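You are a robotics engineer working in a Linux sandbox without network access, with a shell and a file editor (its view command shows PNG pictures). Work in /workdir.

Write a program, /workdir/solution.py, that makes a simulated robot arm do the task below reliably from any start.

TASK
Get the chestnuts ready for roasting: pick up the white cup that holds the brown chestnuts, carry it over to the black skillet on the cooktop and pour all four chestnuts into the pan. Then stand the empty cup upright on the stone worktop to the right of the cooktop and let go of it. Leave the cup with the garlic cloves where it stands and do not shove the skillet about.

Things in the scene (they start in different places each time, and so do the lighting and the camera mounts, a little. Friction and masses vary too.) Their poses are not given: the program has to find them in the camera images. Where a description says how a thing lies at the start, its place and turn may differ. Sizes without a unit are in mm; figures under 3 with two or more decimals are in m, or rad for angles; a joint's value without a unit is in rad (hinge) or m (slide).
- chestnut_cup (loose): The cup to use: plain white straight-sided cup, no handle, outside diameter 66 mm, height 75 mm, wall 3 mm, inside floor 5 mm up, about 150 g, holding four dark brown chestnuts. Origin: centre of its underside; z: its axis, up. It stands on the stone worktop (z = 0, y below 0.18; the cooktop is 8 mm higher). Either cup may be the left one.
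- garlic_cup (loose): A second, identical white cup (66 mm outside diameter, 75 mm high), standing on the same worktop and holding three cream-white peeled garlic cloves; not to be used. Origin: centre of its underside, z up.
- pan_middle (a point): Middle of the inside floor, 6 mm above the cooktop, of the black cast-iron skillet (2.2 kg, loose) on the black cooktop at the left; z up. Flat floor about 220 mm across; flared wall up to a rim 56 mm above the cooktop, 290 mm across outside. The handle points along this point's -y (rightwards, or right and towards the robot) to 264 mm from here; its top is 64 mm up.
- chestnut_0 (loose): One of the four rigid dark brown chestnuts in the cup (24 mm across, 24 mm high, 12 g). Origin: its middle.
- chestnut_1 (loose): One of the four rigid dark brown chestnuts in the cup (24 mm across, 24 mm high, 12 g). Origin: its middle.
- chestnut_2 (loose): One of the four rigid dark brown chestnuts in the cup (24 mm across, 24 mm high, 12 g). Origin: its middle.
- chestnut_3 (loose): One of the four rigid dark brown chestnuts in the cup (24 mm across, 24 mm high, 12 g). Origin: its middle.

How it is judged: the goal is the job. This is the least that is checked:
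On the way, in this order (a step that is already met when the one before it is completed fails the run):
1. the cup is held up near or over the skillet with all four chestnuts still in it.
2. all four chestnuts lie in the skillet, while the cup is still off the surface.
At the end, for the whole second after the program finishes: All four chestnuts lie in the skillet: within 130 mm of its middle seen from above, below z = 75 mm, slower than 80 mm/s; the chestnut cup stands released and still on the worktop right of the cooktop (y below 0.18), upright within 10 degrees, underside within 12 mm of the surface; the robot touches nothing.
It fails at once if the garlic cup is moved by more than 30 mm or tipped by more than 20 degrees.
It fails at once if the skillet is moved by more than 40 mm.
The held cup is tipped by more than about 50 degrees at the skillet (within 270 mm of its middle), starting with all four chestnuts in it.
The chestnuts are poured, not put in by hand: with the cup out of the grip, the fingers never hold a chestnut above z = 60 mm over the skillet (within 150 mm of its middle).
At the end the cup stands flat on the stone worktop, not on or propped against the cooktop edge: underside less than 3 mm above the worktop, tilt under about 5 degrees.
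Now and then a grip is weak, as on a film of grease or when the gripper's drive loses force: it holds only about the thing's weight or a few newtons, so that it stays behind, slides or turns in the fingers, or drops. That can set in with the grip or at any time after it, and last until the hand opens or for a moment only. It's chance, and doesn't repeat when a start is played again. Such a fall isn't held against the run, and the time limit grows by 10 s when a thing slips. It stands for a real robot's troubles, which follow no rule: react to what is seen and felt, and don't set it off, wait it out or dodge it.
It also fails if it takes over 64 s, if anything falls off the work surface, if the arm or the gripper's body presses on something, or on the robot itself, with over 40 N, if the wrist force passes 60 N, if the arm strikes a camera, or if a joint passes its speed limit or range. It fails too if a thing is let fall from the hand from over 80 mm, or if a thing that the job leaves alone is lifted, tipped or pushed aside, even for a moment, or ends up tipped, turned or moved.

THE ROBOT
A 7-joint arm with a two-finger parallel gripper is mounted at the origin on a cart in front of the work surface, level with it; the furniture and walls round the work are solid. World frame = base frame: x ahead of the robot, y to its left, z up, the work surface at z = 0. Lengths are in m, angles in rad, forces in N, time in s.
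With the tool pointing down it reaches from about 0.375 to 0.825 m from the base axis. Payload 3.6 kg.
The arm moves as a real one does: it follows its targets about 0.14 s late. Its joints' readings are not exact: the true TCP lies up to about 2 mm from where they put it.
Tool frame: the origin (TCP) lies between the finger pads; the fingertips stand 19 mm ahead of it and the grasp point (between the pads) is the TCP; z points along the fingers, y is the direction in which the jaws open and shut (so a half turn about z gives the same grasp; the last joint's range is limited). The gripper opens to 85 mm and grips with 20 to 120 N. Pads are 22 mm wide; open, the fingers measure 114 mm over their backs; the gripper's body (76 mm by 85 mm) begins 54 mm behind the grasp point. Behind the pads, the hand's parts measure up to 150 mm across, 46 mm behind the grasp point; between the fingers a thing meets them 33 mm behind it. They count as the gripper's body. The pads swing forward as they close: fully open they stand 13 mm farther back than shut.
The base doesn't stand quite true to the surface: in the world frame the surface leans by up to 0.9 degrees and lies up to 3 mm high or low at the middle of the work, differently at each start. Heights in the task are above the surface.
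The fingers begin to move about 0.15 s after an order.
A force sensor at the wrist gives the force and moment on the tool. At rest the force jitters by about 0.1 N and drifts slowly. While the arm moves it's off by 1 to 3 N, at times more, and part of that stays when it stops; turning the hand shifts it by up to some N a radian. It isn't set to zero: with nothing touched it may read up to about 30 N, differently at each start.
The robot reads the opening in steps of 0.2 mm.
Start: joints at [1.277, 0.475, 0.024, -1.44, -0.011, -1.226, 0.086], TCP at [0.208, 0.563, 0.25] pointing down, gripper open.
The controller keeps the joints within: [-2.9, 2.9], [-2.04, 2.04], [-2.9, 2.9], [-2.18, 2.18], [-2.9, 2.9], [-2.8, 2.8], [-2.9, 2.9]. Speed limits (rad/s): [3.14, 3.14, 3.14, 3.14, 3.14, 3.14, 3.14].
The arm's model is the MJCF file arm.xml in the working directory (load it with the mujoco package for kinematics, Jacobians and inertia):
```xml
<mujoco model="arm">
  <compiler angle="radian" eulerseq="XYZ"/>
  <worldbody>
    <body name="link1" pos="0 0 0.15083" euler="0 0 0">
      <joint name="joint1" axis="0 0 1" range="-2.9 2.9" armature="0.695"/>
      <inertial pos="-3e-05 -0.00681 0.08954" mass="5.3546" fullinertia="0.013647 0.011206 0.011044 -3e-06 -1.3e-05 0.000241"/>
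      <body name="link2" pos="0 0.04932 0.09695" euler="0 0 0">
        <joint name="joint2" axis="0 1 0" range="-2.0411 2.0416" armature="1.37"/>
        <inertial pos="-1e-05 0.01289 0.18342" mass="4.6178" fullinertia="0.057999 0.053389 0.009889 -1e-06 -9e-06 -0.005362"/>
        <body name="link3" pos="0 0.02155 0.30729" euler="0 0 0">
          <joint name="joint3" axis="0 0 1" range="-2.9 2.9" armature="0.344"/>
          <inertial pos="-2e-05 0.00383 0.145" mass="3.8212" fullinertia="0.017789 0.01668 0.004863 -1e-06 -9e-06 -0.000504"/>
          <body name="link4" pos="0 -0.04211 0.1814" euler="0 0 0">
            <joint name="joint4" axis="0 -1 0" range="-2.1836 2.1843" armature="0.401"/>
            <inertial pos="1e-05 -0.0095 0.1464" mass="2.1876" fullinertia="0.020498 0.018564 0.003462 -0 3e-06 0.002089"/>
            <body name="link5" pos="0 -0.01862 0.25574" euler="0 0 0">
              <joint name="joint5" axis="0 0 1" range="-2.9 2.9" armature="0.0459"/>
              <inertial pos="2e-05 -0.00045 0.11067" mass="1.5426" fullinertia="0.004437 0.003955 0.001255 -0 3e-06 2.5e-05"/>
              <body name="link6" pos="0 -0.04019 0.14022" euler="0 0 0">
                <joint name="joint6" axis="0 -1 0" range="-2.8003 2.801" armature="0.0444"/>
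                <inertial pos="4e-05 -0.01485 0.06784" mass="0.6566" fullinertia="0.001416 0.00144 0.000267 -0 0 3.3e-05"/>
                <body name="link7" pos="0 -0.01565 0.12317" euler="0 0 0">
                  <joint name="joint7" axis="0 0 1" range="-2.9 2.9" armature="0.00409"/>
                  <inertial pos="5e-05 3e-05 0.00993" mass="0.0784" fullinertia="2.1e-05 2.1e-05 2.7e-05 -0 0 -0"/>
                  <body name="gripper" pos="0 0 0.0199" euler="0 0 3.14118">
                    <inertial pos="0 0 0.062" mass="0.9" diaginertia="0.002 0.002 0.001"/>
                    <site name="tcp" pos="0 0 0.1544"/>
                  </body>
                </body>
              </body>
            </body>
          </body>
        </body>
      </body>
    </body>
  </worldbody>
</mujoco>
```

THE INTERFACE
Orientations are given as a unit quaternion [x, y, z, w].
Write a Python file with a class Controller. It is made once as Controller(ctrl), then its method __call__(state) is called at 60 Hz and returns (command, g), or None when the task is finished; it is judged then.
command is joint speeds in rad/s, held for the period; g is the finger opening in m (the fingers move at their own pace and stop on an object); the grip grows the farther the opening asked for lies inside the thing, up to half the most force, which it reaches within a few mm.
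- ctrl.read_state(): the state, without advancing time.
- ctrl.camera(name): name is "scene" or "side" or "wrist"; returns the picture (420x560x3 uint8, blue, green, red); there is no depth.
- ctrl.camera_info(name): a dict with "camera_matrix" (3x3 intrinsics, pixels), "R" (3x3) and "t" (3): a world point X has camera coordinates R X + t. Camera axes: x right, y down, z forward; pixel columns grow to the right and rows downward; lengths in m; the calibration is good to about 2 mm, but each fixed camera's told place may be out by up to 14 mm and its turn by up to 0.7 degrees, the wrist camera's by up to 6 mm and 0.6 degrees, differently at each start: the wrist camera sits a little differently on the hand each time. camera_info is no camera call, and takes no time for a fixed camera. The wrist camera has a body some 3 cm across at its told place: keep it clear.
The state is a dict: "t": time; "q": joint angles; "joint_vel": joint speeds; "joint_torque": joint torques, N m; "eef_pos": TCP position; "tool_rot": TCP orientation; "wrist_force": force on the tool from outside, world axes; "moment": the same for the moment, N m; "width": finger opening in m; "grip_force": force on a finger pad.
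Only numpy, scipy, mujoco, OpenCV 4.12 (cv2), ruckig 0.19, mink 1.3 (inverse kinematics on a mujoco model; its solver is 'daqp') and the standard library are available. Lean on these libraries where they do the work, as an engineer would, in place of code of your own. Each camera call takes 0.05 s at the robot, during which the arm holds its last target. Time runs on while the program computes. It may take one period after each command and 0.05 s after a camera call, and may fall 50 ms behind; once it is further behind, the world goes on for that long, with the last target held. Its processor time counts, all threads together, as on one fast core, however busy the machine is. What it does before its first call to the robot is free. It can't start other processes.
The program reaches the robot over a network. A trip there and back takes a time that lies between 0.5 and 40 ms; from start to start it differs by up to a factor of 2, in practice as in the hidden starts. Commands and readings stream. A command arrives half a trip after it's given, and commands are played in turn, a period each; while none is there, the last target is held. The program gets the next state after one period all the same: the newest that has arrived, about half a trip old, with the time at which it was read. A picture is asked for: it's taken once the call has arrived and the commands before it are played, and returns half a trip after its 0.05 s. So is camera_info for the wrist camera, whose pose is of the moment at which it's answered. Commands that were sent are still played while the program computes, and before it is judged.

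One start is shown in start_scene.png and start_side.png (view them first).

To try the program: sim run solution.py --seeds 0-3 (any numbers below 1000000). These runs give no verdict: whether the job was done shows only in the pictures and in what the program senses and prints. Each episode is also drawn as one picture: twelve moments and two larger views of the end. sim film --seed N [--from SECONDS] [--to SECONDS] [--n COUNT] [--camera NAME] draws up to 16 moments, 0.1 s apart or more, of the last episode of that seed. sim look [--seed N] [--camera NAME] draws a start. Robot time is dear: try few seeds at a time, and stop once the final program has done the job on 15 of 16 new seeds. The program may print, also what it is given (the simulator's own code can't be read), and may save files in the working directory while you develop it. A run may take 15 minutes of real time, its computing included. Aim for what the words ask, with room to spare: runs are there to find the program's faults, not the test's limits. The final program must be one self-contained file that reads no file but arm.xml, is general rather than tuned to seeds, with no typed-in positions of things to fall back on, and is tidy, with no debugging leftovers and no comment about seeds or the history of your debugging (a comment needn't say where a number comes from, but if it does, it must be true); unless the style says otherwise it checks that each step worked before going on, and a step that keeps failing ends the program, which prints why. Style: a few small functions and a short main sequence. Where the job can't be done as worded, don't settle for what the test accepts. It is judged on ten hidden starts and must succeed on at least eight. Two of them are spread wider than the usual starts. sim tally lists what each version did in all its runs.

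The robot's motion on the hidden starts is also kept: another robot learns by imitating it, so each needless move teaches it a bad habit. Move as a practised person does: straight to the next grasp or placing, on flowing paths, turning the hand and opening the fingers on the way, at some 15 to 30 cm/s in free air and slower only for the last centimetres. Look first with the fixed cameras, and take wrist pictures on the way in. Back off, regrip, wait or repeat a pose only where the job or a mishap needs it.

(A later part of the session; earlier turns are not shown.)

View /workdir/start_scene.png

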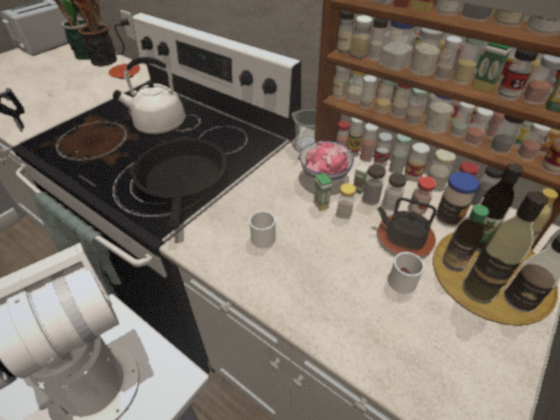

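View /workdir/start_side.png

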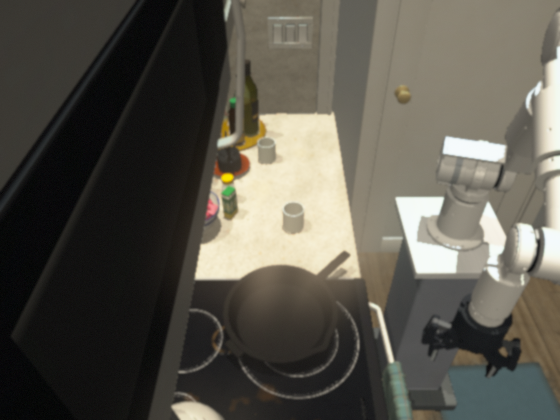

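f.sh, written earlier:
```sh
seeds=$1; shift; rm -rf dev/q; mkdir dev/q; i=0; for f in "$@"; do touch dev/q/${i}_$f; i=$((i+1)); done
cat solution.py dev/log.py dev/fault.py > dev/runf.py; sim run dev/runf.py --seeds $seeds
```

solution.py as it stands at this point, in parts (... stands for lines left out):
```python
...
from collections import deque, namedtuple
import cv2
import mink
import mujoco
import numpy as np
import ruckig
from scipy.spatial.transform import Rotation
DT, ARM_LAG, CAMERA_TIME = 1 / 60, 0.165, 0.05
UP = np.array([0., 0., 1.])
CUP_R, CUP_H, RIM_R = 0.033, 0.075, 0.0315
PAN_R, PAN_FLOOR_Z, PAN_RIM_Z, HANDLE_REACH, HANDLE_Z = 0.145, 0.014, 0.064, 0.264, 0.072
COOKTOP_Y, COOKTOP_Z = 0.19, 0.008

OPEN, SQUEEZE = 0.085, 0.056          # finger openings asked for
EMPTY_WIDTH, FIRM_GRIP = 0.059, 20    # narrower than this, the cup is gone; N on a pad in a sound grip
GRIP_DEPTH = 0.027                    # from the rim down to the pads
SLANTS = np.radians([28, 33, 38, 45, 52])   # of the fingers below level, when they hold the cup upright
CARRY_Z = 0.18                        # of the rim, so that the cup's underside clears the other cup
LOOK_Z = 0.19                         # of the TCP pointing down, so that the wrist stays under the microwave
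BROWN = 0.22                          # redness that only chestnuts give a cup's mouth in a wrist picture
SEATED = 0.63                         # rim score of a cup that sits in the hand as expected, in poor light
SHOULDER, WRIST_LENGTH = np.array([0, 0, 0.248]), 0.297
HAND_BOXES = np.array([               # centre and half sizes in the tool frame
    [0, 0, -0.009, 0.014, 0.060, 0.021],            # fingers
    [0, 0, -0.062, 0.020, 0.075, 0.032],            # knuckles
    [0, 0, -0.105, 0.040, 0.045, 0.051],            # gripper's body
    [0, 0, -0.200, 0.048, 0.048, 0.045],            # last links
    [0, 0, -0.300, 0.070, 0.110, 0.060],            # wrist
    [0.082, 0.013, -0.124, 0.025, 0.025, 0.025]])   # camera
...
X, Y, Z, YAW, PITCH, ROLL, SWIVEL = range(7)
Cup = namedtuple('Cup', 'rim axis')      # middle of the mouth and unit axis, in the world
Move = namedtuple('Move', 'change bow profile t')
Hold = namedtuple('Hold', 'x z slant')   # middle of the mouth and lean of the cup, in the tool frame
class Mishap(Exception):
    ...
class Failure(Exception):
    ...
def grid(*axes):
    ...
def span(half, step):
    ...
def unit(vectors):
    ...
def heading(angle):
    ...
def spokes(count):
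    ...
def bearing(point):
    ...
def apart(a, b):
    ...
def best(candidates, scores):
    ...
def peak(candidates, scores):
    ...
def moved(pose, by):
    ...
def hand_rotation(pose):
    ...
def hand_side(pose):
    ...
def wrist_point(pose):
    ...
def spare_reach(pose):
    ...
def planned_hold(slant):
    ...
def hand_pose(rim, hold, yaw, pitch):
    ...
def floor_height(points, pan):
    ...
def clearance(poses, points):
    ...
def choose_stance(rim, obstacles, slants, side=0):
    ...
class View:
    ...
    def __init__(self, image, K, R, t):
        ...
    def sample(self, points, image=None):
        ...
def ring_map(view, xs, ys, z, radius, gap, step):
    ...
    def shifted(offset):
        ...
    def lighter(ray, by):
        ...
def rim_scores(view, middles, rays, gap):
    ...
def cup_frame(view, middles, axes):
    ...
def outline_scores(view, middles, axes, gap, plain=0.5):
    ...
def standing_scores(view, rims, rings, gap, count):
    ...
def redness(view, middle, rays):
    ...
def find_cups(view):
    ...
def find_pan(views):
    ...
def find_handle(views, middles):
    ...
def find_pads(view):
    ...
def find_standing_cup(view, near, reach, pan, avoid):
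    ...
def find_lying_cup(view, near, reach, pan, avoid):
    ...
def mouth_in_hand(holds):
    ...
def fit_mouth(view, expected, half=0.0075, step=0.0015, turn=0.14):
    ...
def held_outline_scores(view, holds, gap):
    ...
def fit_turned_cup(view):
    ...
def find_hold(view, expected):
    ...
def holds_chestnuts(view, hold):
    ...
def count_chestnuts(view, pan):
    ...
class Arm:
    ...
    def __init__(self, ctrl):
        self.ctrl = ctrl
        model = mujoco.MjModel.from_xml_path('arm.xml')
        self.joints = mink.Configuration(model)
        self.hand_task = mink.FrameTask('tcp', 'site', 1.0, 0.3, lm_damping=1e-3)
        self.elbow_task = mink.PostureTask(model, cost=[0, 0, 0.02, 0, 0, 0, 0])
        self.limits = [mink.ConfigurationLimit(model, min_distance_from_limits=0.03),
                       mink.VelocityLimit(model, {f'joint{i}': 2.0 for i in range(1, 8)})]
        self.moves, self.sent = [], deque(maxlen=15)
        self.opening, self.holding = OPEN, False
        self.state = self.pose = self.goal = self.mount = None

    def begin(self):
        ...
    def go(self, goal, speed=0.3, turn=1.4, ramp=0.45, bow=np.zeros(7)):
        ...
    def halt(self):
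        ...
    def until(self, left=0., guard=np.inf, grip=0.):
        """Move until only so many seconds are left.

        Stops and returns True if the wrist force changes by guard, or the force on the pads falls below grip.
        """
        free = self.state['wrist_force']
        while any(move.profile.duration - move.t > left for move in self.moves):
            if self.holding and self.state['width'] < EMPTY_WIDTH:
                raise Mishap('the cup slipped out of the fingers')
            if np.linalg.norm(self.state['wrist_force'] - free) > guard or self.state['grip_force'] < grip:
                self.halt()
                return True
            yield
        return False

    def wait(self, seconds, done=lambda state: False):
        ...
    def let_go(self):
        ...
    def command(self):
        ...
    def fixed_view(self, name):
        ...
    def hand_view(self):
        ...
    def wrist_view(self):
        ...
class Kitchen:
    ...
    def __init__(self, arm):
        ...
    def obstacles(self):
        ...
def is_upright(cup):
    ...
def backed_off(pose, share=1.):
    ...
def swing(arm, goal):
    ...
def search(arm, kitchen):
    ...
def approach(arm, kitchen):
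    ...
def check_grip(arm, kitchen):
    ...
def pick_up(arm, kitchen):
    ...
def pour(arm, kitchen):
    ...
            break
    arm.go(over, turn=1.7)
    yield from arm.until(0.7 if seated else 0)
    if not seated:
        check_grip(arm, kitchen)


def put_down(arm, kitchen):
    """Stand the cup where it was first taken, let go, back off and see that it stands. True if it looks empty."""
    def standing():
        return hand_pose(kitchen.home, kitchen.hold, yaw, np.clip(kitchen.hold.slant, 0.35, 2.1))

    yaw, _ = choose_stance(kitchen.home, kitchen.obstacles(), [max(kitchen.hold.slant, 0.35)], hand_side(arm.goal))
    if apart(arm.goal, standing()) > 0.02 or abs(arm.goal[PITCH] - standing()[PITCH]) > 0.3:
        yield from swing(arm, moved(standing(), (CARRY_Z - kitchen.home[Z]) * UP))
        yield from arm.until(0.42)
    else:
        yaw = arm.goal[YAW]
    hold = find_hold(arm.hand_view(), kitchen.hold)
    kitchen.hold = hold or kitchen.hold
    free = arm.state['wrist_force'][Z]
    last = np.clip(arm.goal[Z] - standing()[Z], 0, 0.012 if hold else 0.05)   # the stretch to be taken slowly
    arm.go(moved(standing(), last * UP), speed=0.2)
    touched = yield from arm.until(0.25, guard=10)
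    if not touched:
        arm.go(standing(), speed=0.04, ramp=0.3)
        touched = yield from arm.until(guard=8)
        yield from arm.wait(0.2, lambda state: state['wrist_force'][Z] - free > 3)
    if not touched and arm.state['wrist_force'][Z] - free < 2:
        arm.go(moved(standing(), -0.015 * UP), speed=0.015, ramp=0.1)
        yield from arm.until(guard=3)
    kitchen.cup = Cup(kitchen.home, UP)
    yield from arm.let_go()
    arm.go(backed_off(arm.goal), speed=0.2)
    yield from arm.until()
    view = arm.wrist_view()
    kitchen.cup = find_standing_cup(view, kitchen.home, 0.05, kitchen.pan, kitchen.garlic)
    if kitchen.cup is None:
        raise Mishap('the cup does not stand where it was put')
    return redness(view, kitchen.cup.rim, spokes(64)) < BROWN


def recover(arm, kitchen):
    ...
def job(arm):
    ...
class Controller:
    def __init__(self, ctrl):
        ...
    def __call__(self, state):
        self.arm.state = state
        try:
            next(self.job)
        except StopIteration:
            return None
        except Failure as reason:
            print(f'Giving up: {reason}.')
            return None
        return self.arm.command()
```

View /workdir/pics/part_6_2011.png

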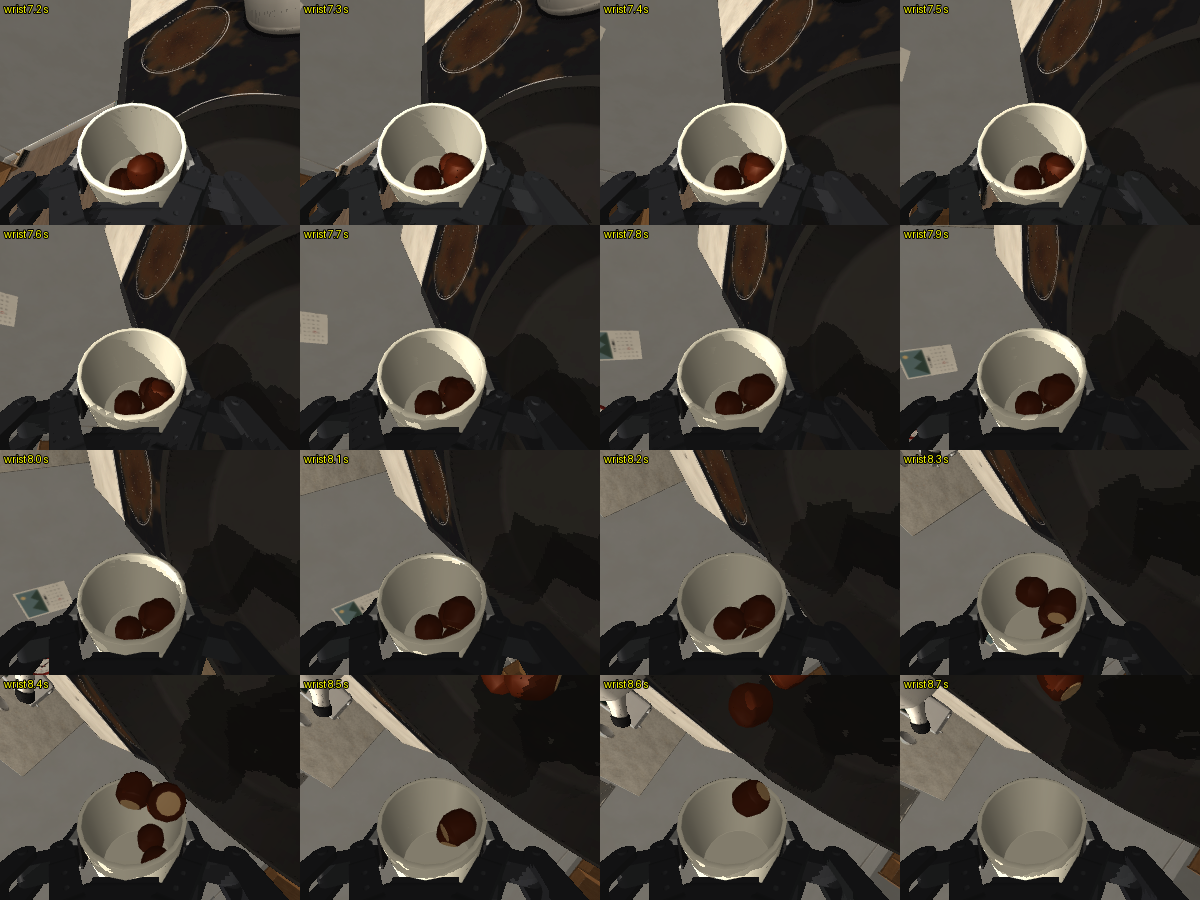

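```bash
cd /workdir && cp solution.py dev/v13.py && cat > dev/e.py <<'E'
exec(open('dev/ed.py').read())
rep("self.moves, self.sent = [], deque(maxlen=15)","self.moves, self.sent, self.forces = [], deque(maxlen=15), deque(maxlen=3)")
rep("self.state = self.pose = self.goal = self.mount = None\n","""self.state = self.force = self.pose = self.goal = self.mount = None

    def sense(self, state):
        \"\"\"Take in a state. The wrist force is cleared of single jolts, such as a camera call's stop gives.\"\"\"
        self.forces.append(state['wrist_force'])
        self.state, self.force = state, np.median(self.forces, 0)
""")
rep("        self.arm.state = state\n","        self.arm.sense(state)\n")
rep("        free = self.state['wrist_force']\n","        free = self.force\n")
rep("np.linalg.norm(self.state['wrist_force'] - free) > guard","np.linalg.norm(self.force - free) > guard")
between("def put_down(arm","    kitchen.cup = Cup(kitchen.home, UP)\n    yield from arm.let_go()",'''def lower(arm, pose, slow):
    """Lower the cup to pose, the last stretch slowly, and on until the worktop bears it."""
    def borne(force):
        return arm.goal[Z] - pose[Z] < SAG and arm.force[Z] - free > force

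    free = arm.force[Z]
    arm.go(moved(pose, np.clip(arm.goal[Z] - pose[Z], 0, slow) * UP), speed=0.2)
    if (yield from arm.until(0.25, guard=10)):
        yield from arm.wait(0.3)   # a jolt passes, the worktop's push stays
        if borne(4):
            return
    arm.go(pose, speed=0.04, ramp=0.3)
    if (yield from arm.until(guard=8)):
        if arm.goal[Z] - pose[Z] > SAG:
            raise Failure('something stops the cup too high above the worktop to let go of it')
        return
    yield from arm.wait(0.2, lambda state: borne(2))
    if not borne(2):
        arm.go(moved(pose, -0.015 * UP), speed=0.015, ramp=0.1)
        yield from arm.until(guard=3)


def put_down(arm, kitchen):
    """Stand the cup where it was first taken, let go, back off and see that it stands. True if it looks empty."""
    def standing():
        return hand_pose(kitchen.home, kitchen.hold, yaw, np.clip(kitchen.hold.slant, 0.35, 2.1))

    yaw, _ = choose_stance(kitchen.home, kitchen.obstacles(), [max(kitchen.hold.slant, 0.35)], hand_side(arm.goal))
    if apart(arm.goal, standing()) > 0.02 or abs(arm.goal[PITCH] - standing()[PITCH]) > 0.3:
        yield from swing(arm, moved(standing(), (CARRY_Z - kitchen.home[Z]) * UP))
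        yield from arm.until(0.28)
    else:
        yaw = arm.goal[YAW]
    hold = find_hold(arm.hand_view(), kitchen.hold)
    kitchen.hold = hold or kitchen.hold
    yield from lower(arm, standing(), 0.012 if hold else SAG)
''')
rep("SLANTS = np","SAG = 0.05                            # the most a cup can hang below its place in the fingers\nSLANTS = np")
save()
E
python dev/e.py && diff dev/v13.py solution.py; awk 'length>120' solution.py; python dev/kin.py 2>&1 | head -18
```

```text
24a25
> SAG = 0.05                            # the most a cup can hang below its place in the fingers
389c390
<         self.moves, self.sent = [], deque(maxlen=15)
---
>         self.moves, self.sent, self.forces = [], deque(maxlen=15), deque(maxlen=3)
391c392,397
<         self.state = self.pose = self.goal = self.mount = None
---
>         self.state = self.force = self.pose = self.goal = self.mount = None
> 
>     def sense(self, state):
>         """Take in a state. The wrist force is cleared of single jolts, such as a camera call's stop gives."""
>         self.forces.append(state['wrist_force'])
>         self.state, self.force = state, np.median(self.forces, 0)
425c431
<         free = self.state['wrist_force']
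---
>         free = self.force
429c435
<             if np.linalg.norm(self.state['wrist_force'] - free) > guard or self.state['grip_force'] < grip:
---
>             if np.linalg.norm(self.force - free) > guard or self.state['grip_force'] < grip:
637a644,665
> def lower(arm, pose, slow):
>     """Lower the cup to pose, the last stretch slowly, and on until the worktop bears it."""
>     def borne(force):
>         return arm.goal[Z] - pose[Z] < SAG and arm.force[Z] - free > force
> 
>     free = arm.force[Z]
>     arm.go(moved(pose, np.clip(arm.goal[Z] - pose[Z], 0, slow) * UP), speed=0.2)
>     if (yield from arm.until(0.25, guard=10)):
>         yield from arm.wait(0.3)   # a jolt passes, the worktop's push stays
>         if borne(4):
>             return
>     arm.go(pose, speed=0.04, ramp=0.3)
>     if (yield from arm.until(guard=8)):
>         if arm.goal[Z] - pose[Z] > SAG:
>             raise Failure('something stops the cup too high above the worktop to let go of it')
>         return
>     yield from arm.wait(0.2, lambda state: borne(2))
>     if not borne(2):
>         arm.go(moved(pose, -0.015 * UP), speed=0.015, ramp=0.1)
>         yield from arm.until(guard=3)
> 
> 
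646c674
<         yield from arm.until(0.42)
---
>         yield from arm.until(0.28)
651,661c679
<     free = arm.state['wrist_force'][Z]
<     last = np.clip(arm.goal[Z] - standing()[Z], 0, 0.012 if hold else 0.05)   # the stretch to be taken slowly
<     arm.go(moved(standing(), last * UP), speed=0.2)
<     touched = yield from arm.until(0.25, guard=10)
<     if not touched:
<         arm.go(standing(), speed=0.04, ramp=0.3)
<         touched = yield from arm.until(guard=8)
<         yield from arm.wait(0.2, lambda state: state['wrist_force'][Z] - free > 3)
<     if not touched and arm.state['wrist_force'][Z] - free < 2:
<         arm.go(moved(standing(), -0.015 * UP), speed=0.015, ramp=0.1)
<         yield from arm.until(guard=3)
---
>     yield from lower(arm, standing(), 0.012 if hold else SAG)
713c731
<         self.arm.state = state
---
>         self.arm.sense(state)
seed [  0.    14.95 149.5  284.05 299.  ]
t [12.35 12.95 15.1  18.24 19.23]
relyaw [-114.49 -104.46  -64.65   74.56   99.41]
slant [28. 28. 28. 28. 33.]
err [0.03 0.03 0.04 0.06 0.06]
vmax [1.52 1.57 1.67 1.79 1.85]
j4 [1.68 1.87 1.98 2.07 2.1 ]
j7 [2.43 2.5  2.72 2.81 2.83]
j6min [0.77 0.85 0.96 1.05 1.19]
pan [5.22 5.28 7.68 8.68 9.59]
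camcentre [44.18 44.18 47.51 47.69 47.74]
garlic [ 12.05  26.15  62.5  291.73 384.75]
cup [30.07 31.39 33.77 36.32 36.37]
speed [0.3  0.3  0.31 0.32 0.33]
xover [-0.15 -0.1  -0.01  0.02  0.04]
handcl [ -5.07  12.51  69.86 146.73 196.84]
cupcl [  3.3   31.77 101.76 214.2  271.01]
['seed', 't', 'relyaw', 'slant', 'err', 'vmax', 'j4', 'j7', 'j6min', 'pan', 'camcentre', 'garlic', 'cup', 'speed', 'xover', 'handcl', 'cupcl']
```

```bash
cd /workdir && sed -i 's/lambda state: borne(2))/lambda state: borne(3))/' solution.py && sim film --seed 2010 --from 4.0 --to 7.0 --n 16 --camera wrist
```

```text
picture: /workdir/pics/part_7_2010.png
```

View /workdir/pics/part_7_2010.png

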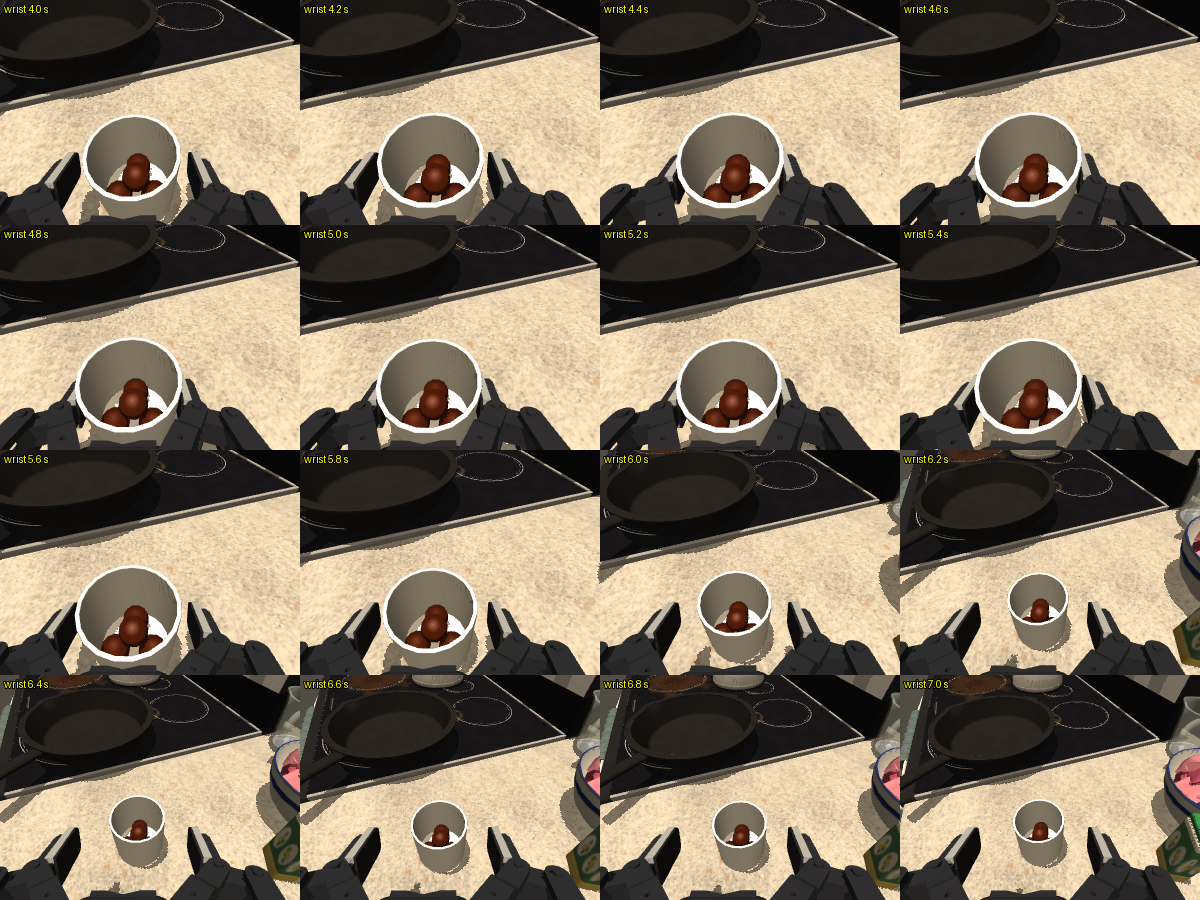

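```bash
cd /workdir && cat > dev/t26.py <<'E'
import pickle,numpy as np
np.set_printoptions(precision=1,suppress=True,linewidth=220)
for i in range(0,51):
    L=pickle.load(open(f'dev/r{i}.pkl','rb'))
    S=L['st'];t=np.array([s['t'] for s in S]);G=np.array([s['grip_force'] for s in S]);c=np.array([x[1] for x in L['cmd']])
    for k in np.where((G[1:]<20)&(G[:-1]>=20))[0]:
        if (c[max(k-20,0):k+1]<0.058).all(): print(i,f"t{t[k]:.2f} z{S[k]['eef_pos'][2]:.3f}",G[k-2:k+16])
E
python dev/t26.py
```

```text
39 t4.82 z0.044 [69.9 49.5 28.9 15.1  8.3  6.7  5.7  5.   4.7  4.7  4.5  4.5  4.5  4.5  4.5  4.5  4.5  4.5]
39 t15.36 z0.146 [48.4 29.6 20.5 16.9 15.7 15.  14.5 14.5 74.2 73.6 73.7 73.7 73.7 73.8 73.8 73.8 73.8 73.8]
41 t5.82 z0.042 [65.5 37.3 33.5 17.  16.9 17.  16.9  9.8  8.4  7.4  6.7  6.5  6.3  6.3  6.2  6.2  6.2  6.1]
42 t5.79 z0.044 [72.1 49.9 29.4 14.2  9.1  7.6  6.2  6.   5.7  5.6  5.5  5.5  5.5  5.4  5.4  5.4  5.4  5.4]
```

```bash
cd /workdir && cat > dev/jolt.py <<'E'

_J=Controller
class Controller(_J):
    n=0; seen=False
    def __call__(s,st):
        p=s.arm.pose
        if p is not None:
            s.seen|=abs(p[ROLL])>2.3
            if s.seen and s.arm.holding and s.arm.goal[Z]<.08 and st['eef_pos'][2]<.145 and s.n<5:
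                s.n+=1; st=dict(st,wrist_force=st['wrist_force']+[0,0,14]); print('jolt',round(st['t'],2),st['eef_pos'])
        h=s.arm.holding; r=super().__call__(st)
        if h and not s.arm.holding: print('let go at',round(st['t'],2),st['eef_pos'])
        return r
E
rm -rf dev/q; mkdir dev/q; cat solution.py dev/log.py dev/fault.py dev/jolt.py > dev/runf.py; sim run dev/runf.py --seeds 2011-2011 | grep -v 'mouth\|standing'
sh dev/f.sh 50-51 back_0.2_0.6_0.12 unroll_0.5_0.5_0.2
```

```text
seed 2011: ran (13.77 s, 0.08 s of it while the program computed)
  peaks (forces smoothed over 0.04 s; joint_speed as a share of its limit): {'wrist_N': 5.65, 'joint_speed': 0.52}
  printed:
    FAULT None
    jolt 12.01 [0.538  0.0598 0.1438]
    jolt 12.03 [0.5383 0.0594 0.1422]
    jolt 12.36 [0.5387 0.0636 0.1397]
    jolt 12.38 [0.5386 0.064  0.1402]
    Giving up: something stops the cup too high above the worktop to let go of it.
    log 51
seed 2011 drawn, picture: /workdir/pics/film_113_2011.png
1 run
seed 50: ran (17.32 s, 0.07 s of it while the program computed)
  peaks (forces smoothed over 0.04 s; joint_speed as a share of its limit): {'wrist_N': 6.96, 'joint_speed': 0.54}
  printed:
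    FAULT ['unroll', '0.5', '0.5', '0.2']
      standing [ 0.4721 -0.1243  0.0709] 1.0
       mouth 1.00  hold [ 24.4086 -19.3644  28.7909]
       mouth 1.00  hold [ 24.3497 -19.5073  28.9127]
       mouth 1.00  hold [ 24.457  -19.7808  28.7701]
       mouth 0.78fault at 11.5917
       mouth 0.94  hold [ 24.5473 -20.0038  29.0844]
      standing [ 0.4701 -0.128   0.0722] 1.0
    The chestnuts are in the skillet and the cup stands on the worktop.
    log 53
seed 51: ran (16.35 s, 0.06 s of it while the program computed)
  peaks (forces smoothed over 0.04 s; joint_speed as a share of its limit): {'wrist_N': 6.6, 'joint_speed': 0.49}
  printed:
    FAULT ['back', '0.2', '0.6', '0.12']
      standing [ 0.5562 -0.1266  0.0739] 0.98
       mouth 0.98  hold [ 22.2715 -16.5921  30.774 ]
       mouth 0.98  hold [ 22.0365 -16.6752  30.1375]
       mouth 0.98  hold [ 22.7118 -17.5016  28.9798]
       mouth 0.80fault at 11.1833
       mouth 0.93  hold [ 21.744  -17.0484  32.5877]
      standing [ 0.553  -0.1199  0.0766] 0.95
    The chestnuts are in the skillet and the cup stands on the worktop.
    log 52
seed 50 drawn, picture: /workdir/pics/film_115_50.png
seed 51 drawn, picture: /workdir/pics/film_115_51.png
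2 run
```

```bash
cd /workdir && cat > dev/e.py <<'E'
exec(open('dev/ed.py').read())
between("def lower(arm","def put_down(",'''def lower(arm, pose, slow):
    """Lower the cup to pose, the last stretch slowly, and on until the worktop bears it."""
    free = arm.force[Z]
    for _ in range(4):
        arm.go(moved(pose, np.clip(arm.goal[Z] - pose[Z], 0, slow) * UP), speed=0.2)
        stopped = yield from arm.until(0.25, guard=10)
        if not stopped:
            arm.go(pose, speed=0.04, ramp=0.3)
            stopped = yield from arm.until(guard=8)
        if stopped:
            yield from arm.wait(0.3)   # a jolt passes, the worktop's push stays
        if arm.goal[Z] - pose[Z] < SAG:
            break
    else:
        raise Failure('something keeps stopping the cup too high above the worktop to let go of it')
    yield from arm.wait(0.2, lambda state: arm.force[Z] - free > 3)
    if arm.force[Z] - free < (4 if stopped else 2):
        arm.go(moved(pose, -0.015 * UP), speed=0.015, ramp=0.1)
        yield from arm.until(guard=3)


''')
save()
E
python dev/e.py; rm -rf dev/q; mkdir dev/q; cat solution.py dev/log.py dev/fault.py dev/jolt.py > dev/runf.py; sim run dev/runf.py --seeds 2011-2011 | grep -v 'mouth\|standing'
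```

```text
seed 2011: ran (16.83 s, 0.09 s of it while the program computed)
  peaks (forces smoothed over 0.04 s; joint_speed as a share of its limit): {'wrist_N': 5.64, 'joint_speed': 0.52}
  printed:
    FAULT None
    jolt 12.0 [0.5378 0.0603 0.145 ]
    jolt 12.02 [0.538  0.0598 0.1436]
    jolt 12.33 [0.5387 0.0642 0.141 ]
    jolt 12.35 [0.5387 0.0646 0.1414]
    jolt 12.67 [0.5387 0.0618 0.1429]
    let go at 14.1 [0.54   0.057  0.0445]
    The chestnuts are in the skillet and the cup stands on the worktop.
    log 54
seed 2011 drawn, picture: /workdir/pics/film_116_2011.png
1 run
```

```bash
cd /workdir && sim run solution.py --seeds 3000-3007 2>&1 | grep -v drawn; sim tally | tail -2
```

```text
seed 3000: ran (16.34 s)
  peaks (forces smoothed over 0.04 s; joint_speed as a share of its limit): {'wrist_N': 7.64, 'joint_speed': 0.5}
  printed:
    The chestnuts are in the skillet and the cup stands on the worktop.
seed 3001: ran (18.74 s)
  peaks (forces smoothed over 0.04 s; joint_speed as a share of its limit): {'wrist_N': 7.29, 'joint_speed': 0.54}
  printed:
    The chestnuts are in the skillet and the cup stands on the worktop.
seed 3002: ran (24.12 s)
  peaks (forces smoothed over 0.04 s; joint_speed as a share of its limit): {'wrist_N': 7.72, 'joint_speed': 0.52}
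  printed:
    The cup shifted in the fingers or did not empty: taking it anew.
    The chestnuts are in the skillet and the cup stands on the worktop.
seed 3003: ran (16.16 s)
  peaks (forces smoothed over 0.04 s; joint_speed as a share of its limit): {'wrist_N': 6.27, 'joint_speed': 0.54}
  printed:
    The chestnuts are in the skillet and the cup stands on the worktop.
seed 3004: ran (17.72 s)
  peaks (forces smoothed over 0.04 s; joint_speed as a share of its limit): {'wrist_N': 7.78, 'joint_speed': 0.53}
  printed:
    The chestnuts are in the skillet and the cup stands on the worktop.
seed 3005: ran (16.57 s)
  peaks (forces smoothed over 0.04 s; joint_speed as a share of its limit): {'wrist_N': 6.38, 'joint_speed': 0.5}
  printed:
    The chestnuts are in the skillet and the cup stands on the worktop.
seed 3006: ran (15.27 s, 0.08 s of it while the program computed)
  peaks (forces smoothed over 0.04 s; joint_speed as a share of its limit): {'wrist_N': 8.02, 'joint_speed': 0.48}
  printed:
    The chestnuts are in the skillet and the cup stands on the worktop.
seed 3007: ran (15.81 s)
  peaks (forces smoothed over 0.04 s; joint_speed as a share of its limit): {'wrist_N': 7.92, 'joint_speed': 0.56}
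  printed:
    The chestnuts are in the skillet and the cup stands on the worktop.
8 run
version 17, dev/runf.py: 1 runs, on seeds 2011; peak wrist force 6 N, highest fall 48 mm, largest shift of a thing to be left alone 0 mm
version 18, solution.py as it stands: 8 runs, on seeds 3000-3007; peak wrist force 8 N, highest fall 64 mm, largest shift of a thing to be left alone 0 mm
```

```bash
cd /workdir && sim run solution.py --seeds 3008-3015 2>&1 | grep -v drawn; sim tally | tail -1; python - <<'E'
import cv2,glob,numpy as np
for a,name in ((3000,'t'),(3008,'t2')):
    ims=[]
    for s in range(a,a+8):
        im=cv2.imread(sorted(glob.glob(f'pics/film_*_{s}.png'))[-1])[675:]
        im=cv2.resize(im,None,fx=.75,fy=.75,interpolation=cv2.INTER_AREA);cv2.putText(im,str(s),(5,40),0,.8,(0,255,0),2);ims.append(im)
    cv2.imwrite(f'dev/{name}.png',np.vstack([np.hstack(ims[i:i+2]) for i in range(0,8,2)]))
E
```

```text
seed 3008: ran (16.17 s)
  peaks (forces smoothed over 0.04 s; joint_speed as a share of its limit): {'wrist_N': 6.47, 'joint_speed': 0.5}
  printed:
    The chestnuts are in the skillet and the cup stands on the worktop.
seed 3009: ran (16.32 s)
  peaks (forces smoothed over 0.04 s; joint_speed as a share of its limit): {'wrist_N': 8.07, 'joint_speed': 0.53}
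  printed:
    The chestnuts are in the skillet and the cup stands on the worktop.
seed 3010: ran (19.34 s)
  peaks (forces smoothed over 0.04 s; joint_speed as a share of its limit): {'wrist_N': 7.69, 'joint_speed': 0.53}
  printed:
    The chestnuts are in the skillet and the cup stands on the worktop.
seed 3011: ran (18.14 s)
  peaks (forces smoothed over 0.04 s; joint_speed as a share of its limit): {'wrist_N': 5.95, 'joint_speed': 0.53}
  printed:
    The chestnuts are in the skillet and the cup stands on the worktop.
seed 3012: ran (19.44 s)
  peaks (forces smoothed over 0.04 s; joint_speed as a share of its limit): {'wrist_N': 7.13, 'joint_speed': 0.53}
  printed:
    The chestnuts are in the skillet and the cup stands on the worktop.
seed 3013: ran (19.56 s)
  peaks (forces smoothed over 0.04 s; joint_speed as a share of its limit): {'wrist_N': 6.6, 'joint_speed': 0.5}
  printed:
    The chestnuts are in the skillet and the cup stands on the worktop.
seed 3014: ran (15.74 s)
  peaks (forces smoothed over 0.04 s; joint_speed as a share of its limit): {'wrist_N': 6.24, 'joint_speed': 0.5}
  printed:
    The chestnuts are in the skillet and the cup stands on the worktop.
seed 3015: ran (18.67 s)
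  peaks (forces smoothed over 0.04 s; joint_speed as a share of its limit): {'wrist_N': 5.95, 'joint_speed': 0.53}
  printed:
    The chestnuts are in the skillet and the cup stands on the worktop.
8 run
version 18, solution.py as it stands: 16 runs, on seeds 3000-3015; peak wrist force 8 N, highest fall 64 mm, largest shift of a thing to be left alone 0 mm
```

View /workdir/dev/t.png

View /workdir/dev/t2.png

```bash
cd /workdir && sim film --seed 3002 --from 4.5 --to 12 --n 16 --camera wrist; awk 'length>120' solution.py; grep -n -i 'seed\|pickle\|imwrite\|open(' solution.py
```

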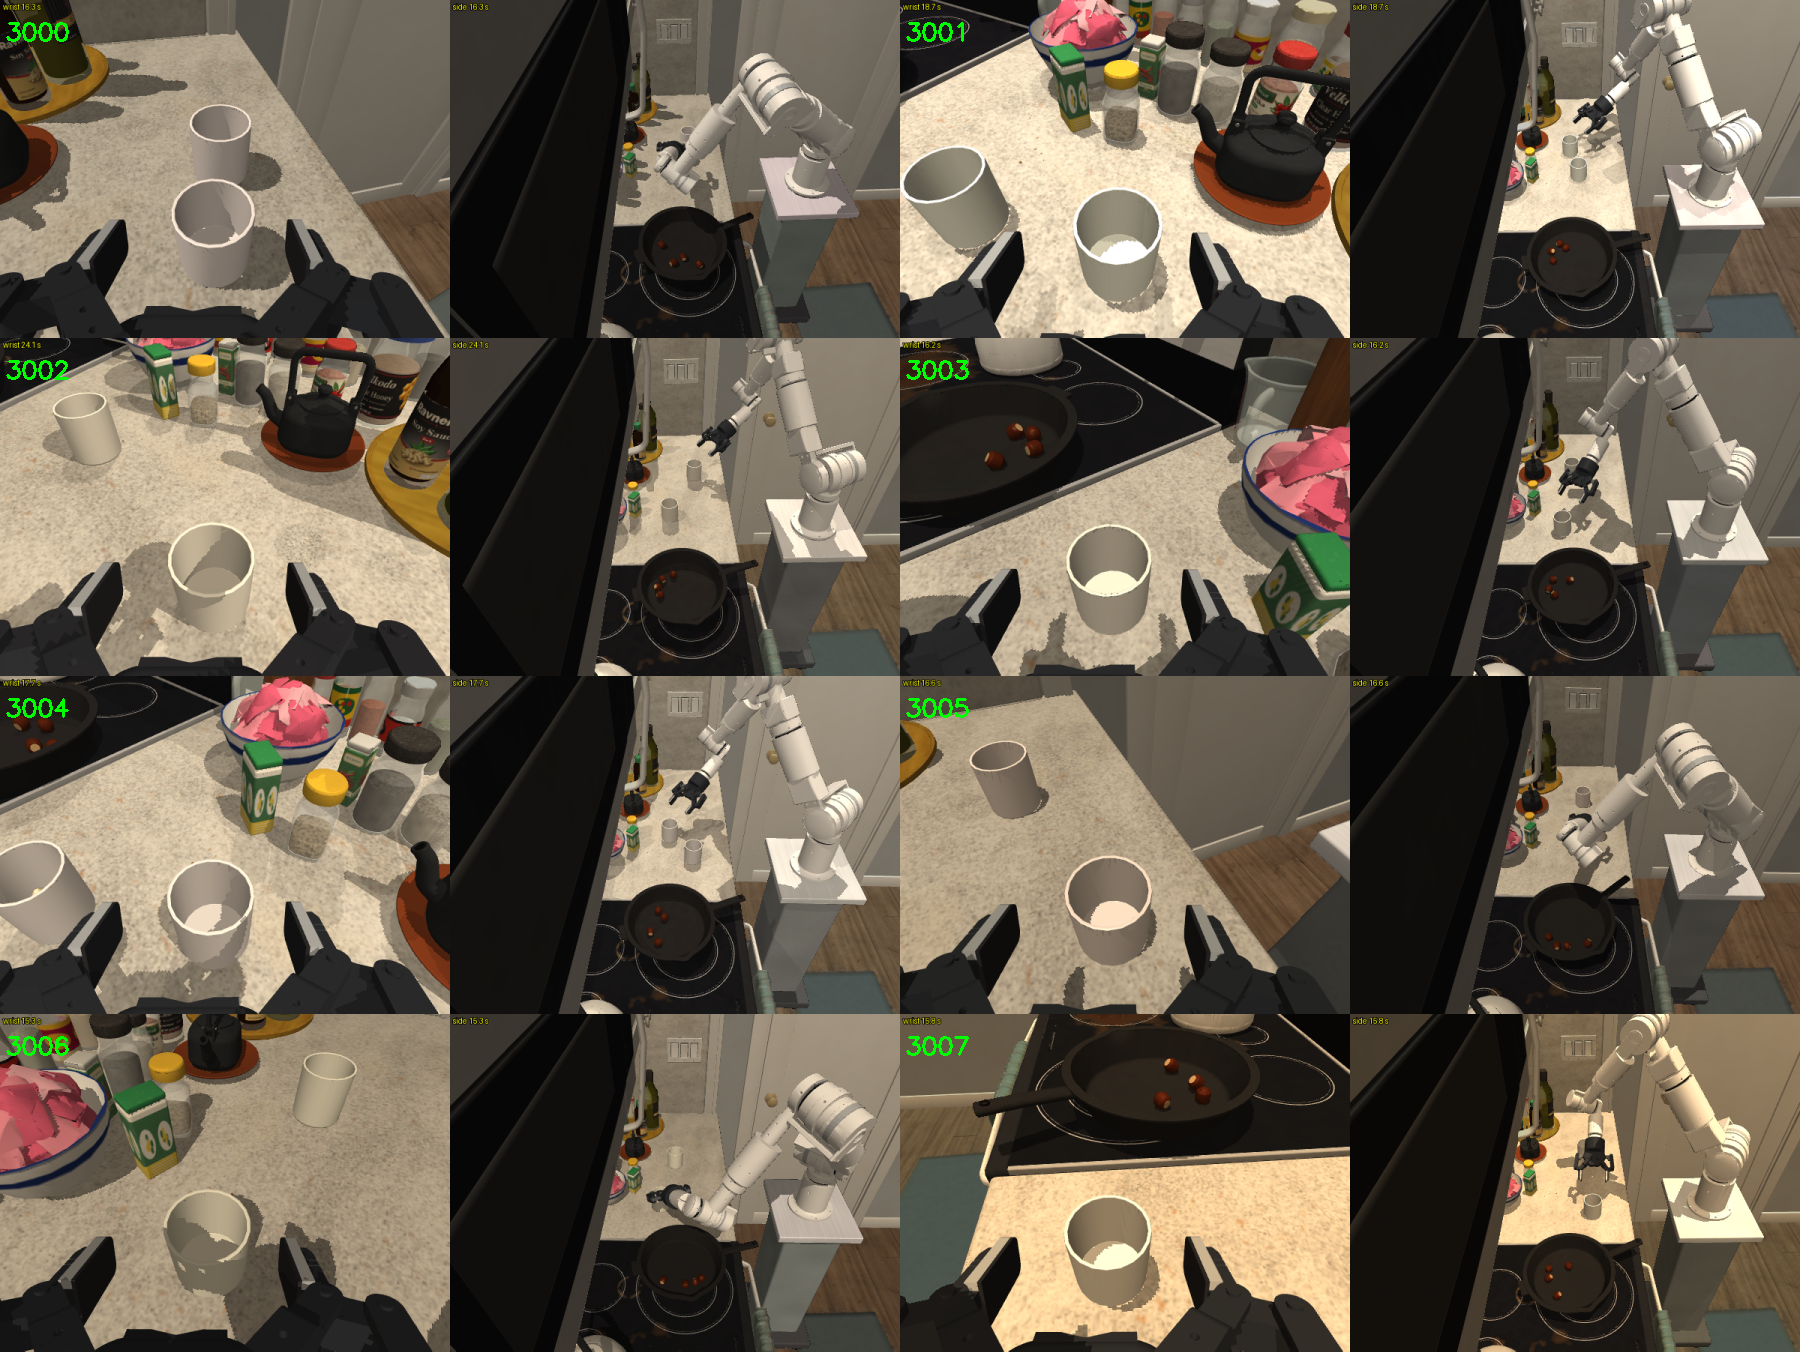

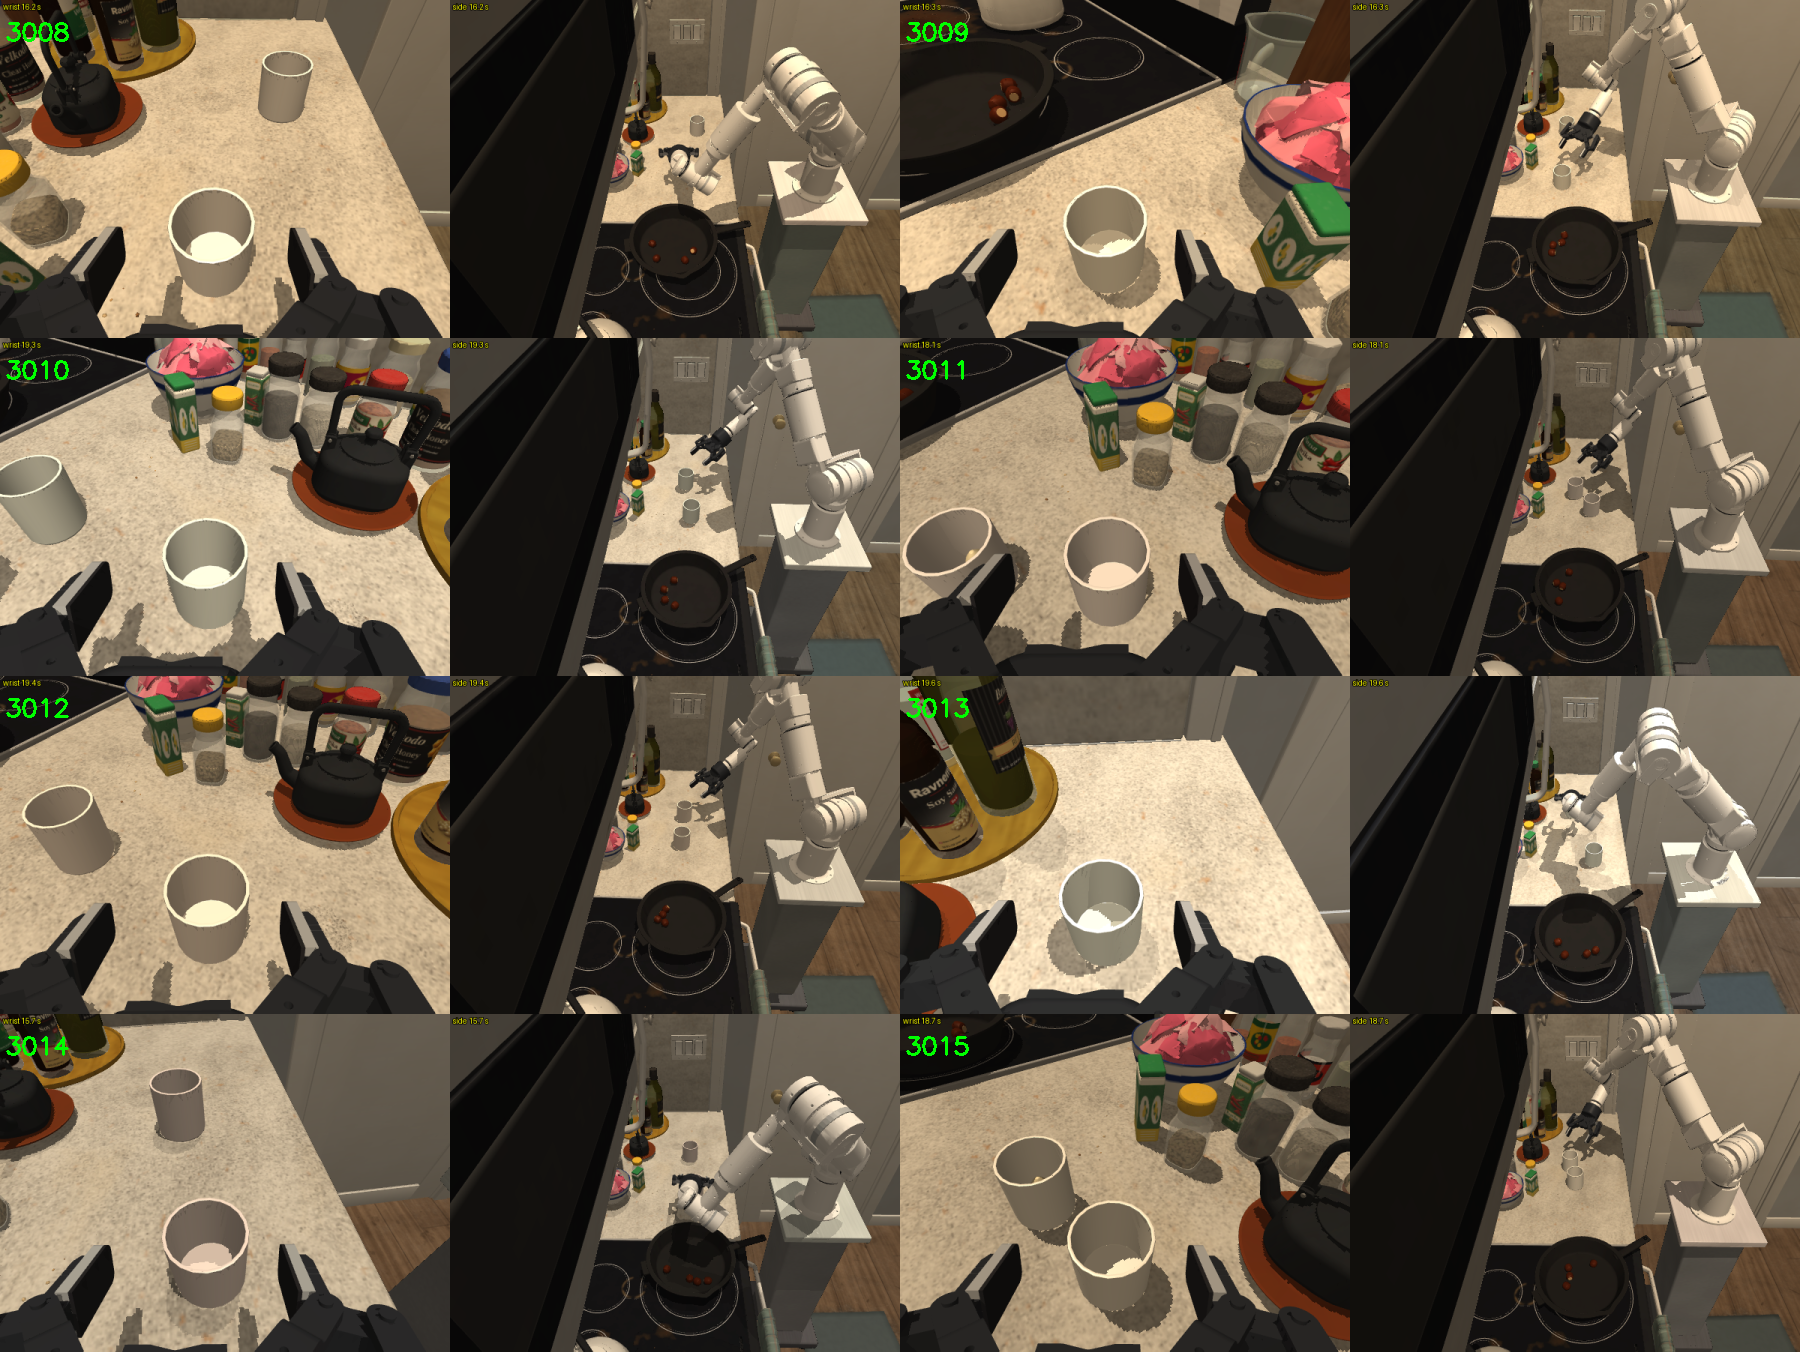

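```text
picture: /workdir/pics/part_8_3002.png
```

View /workdir/pics/part_8_3002.png

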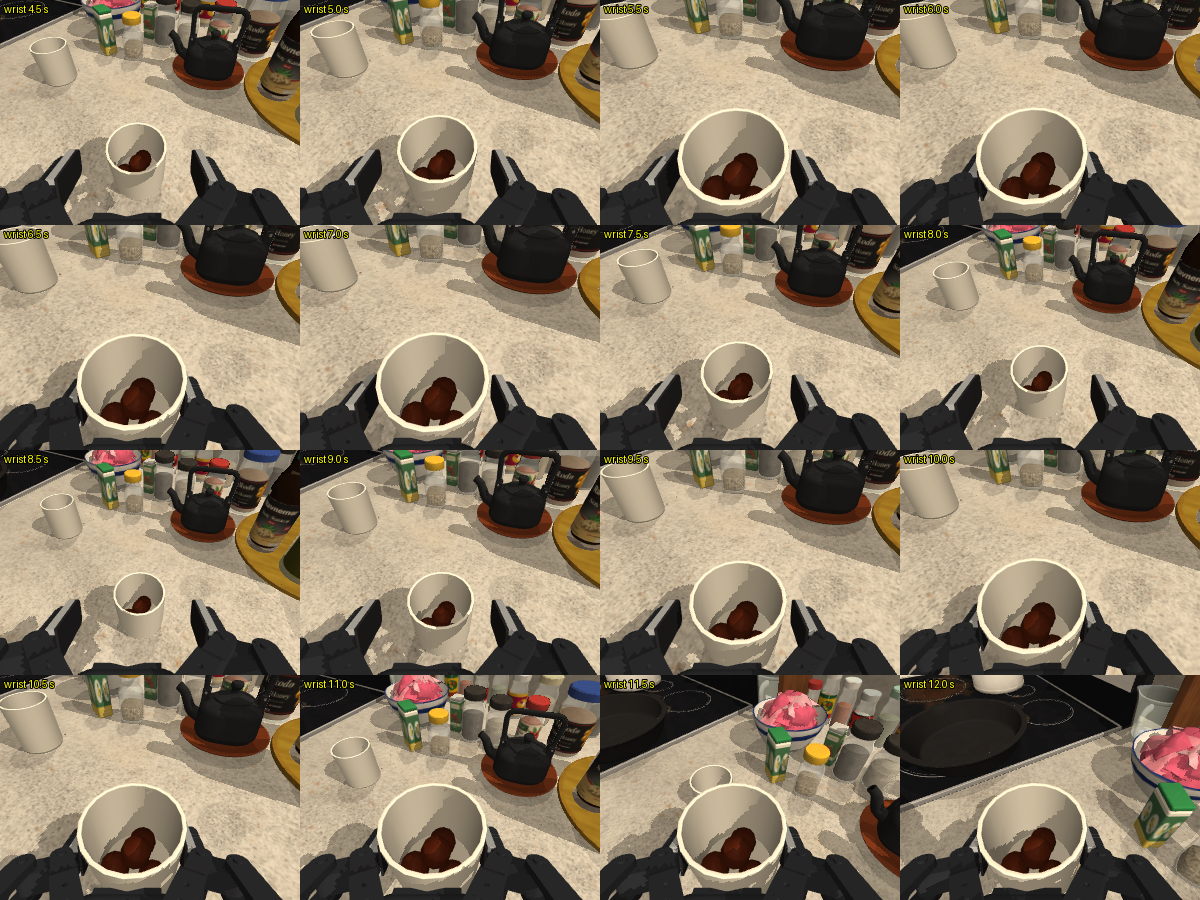

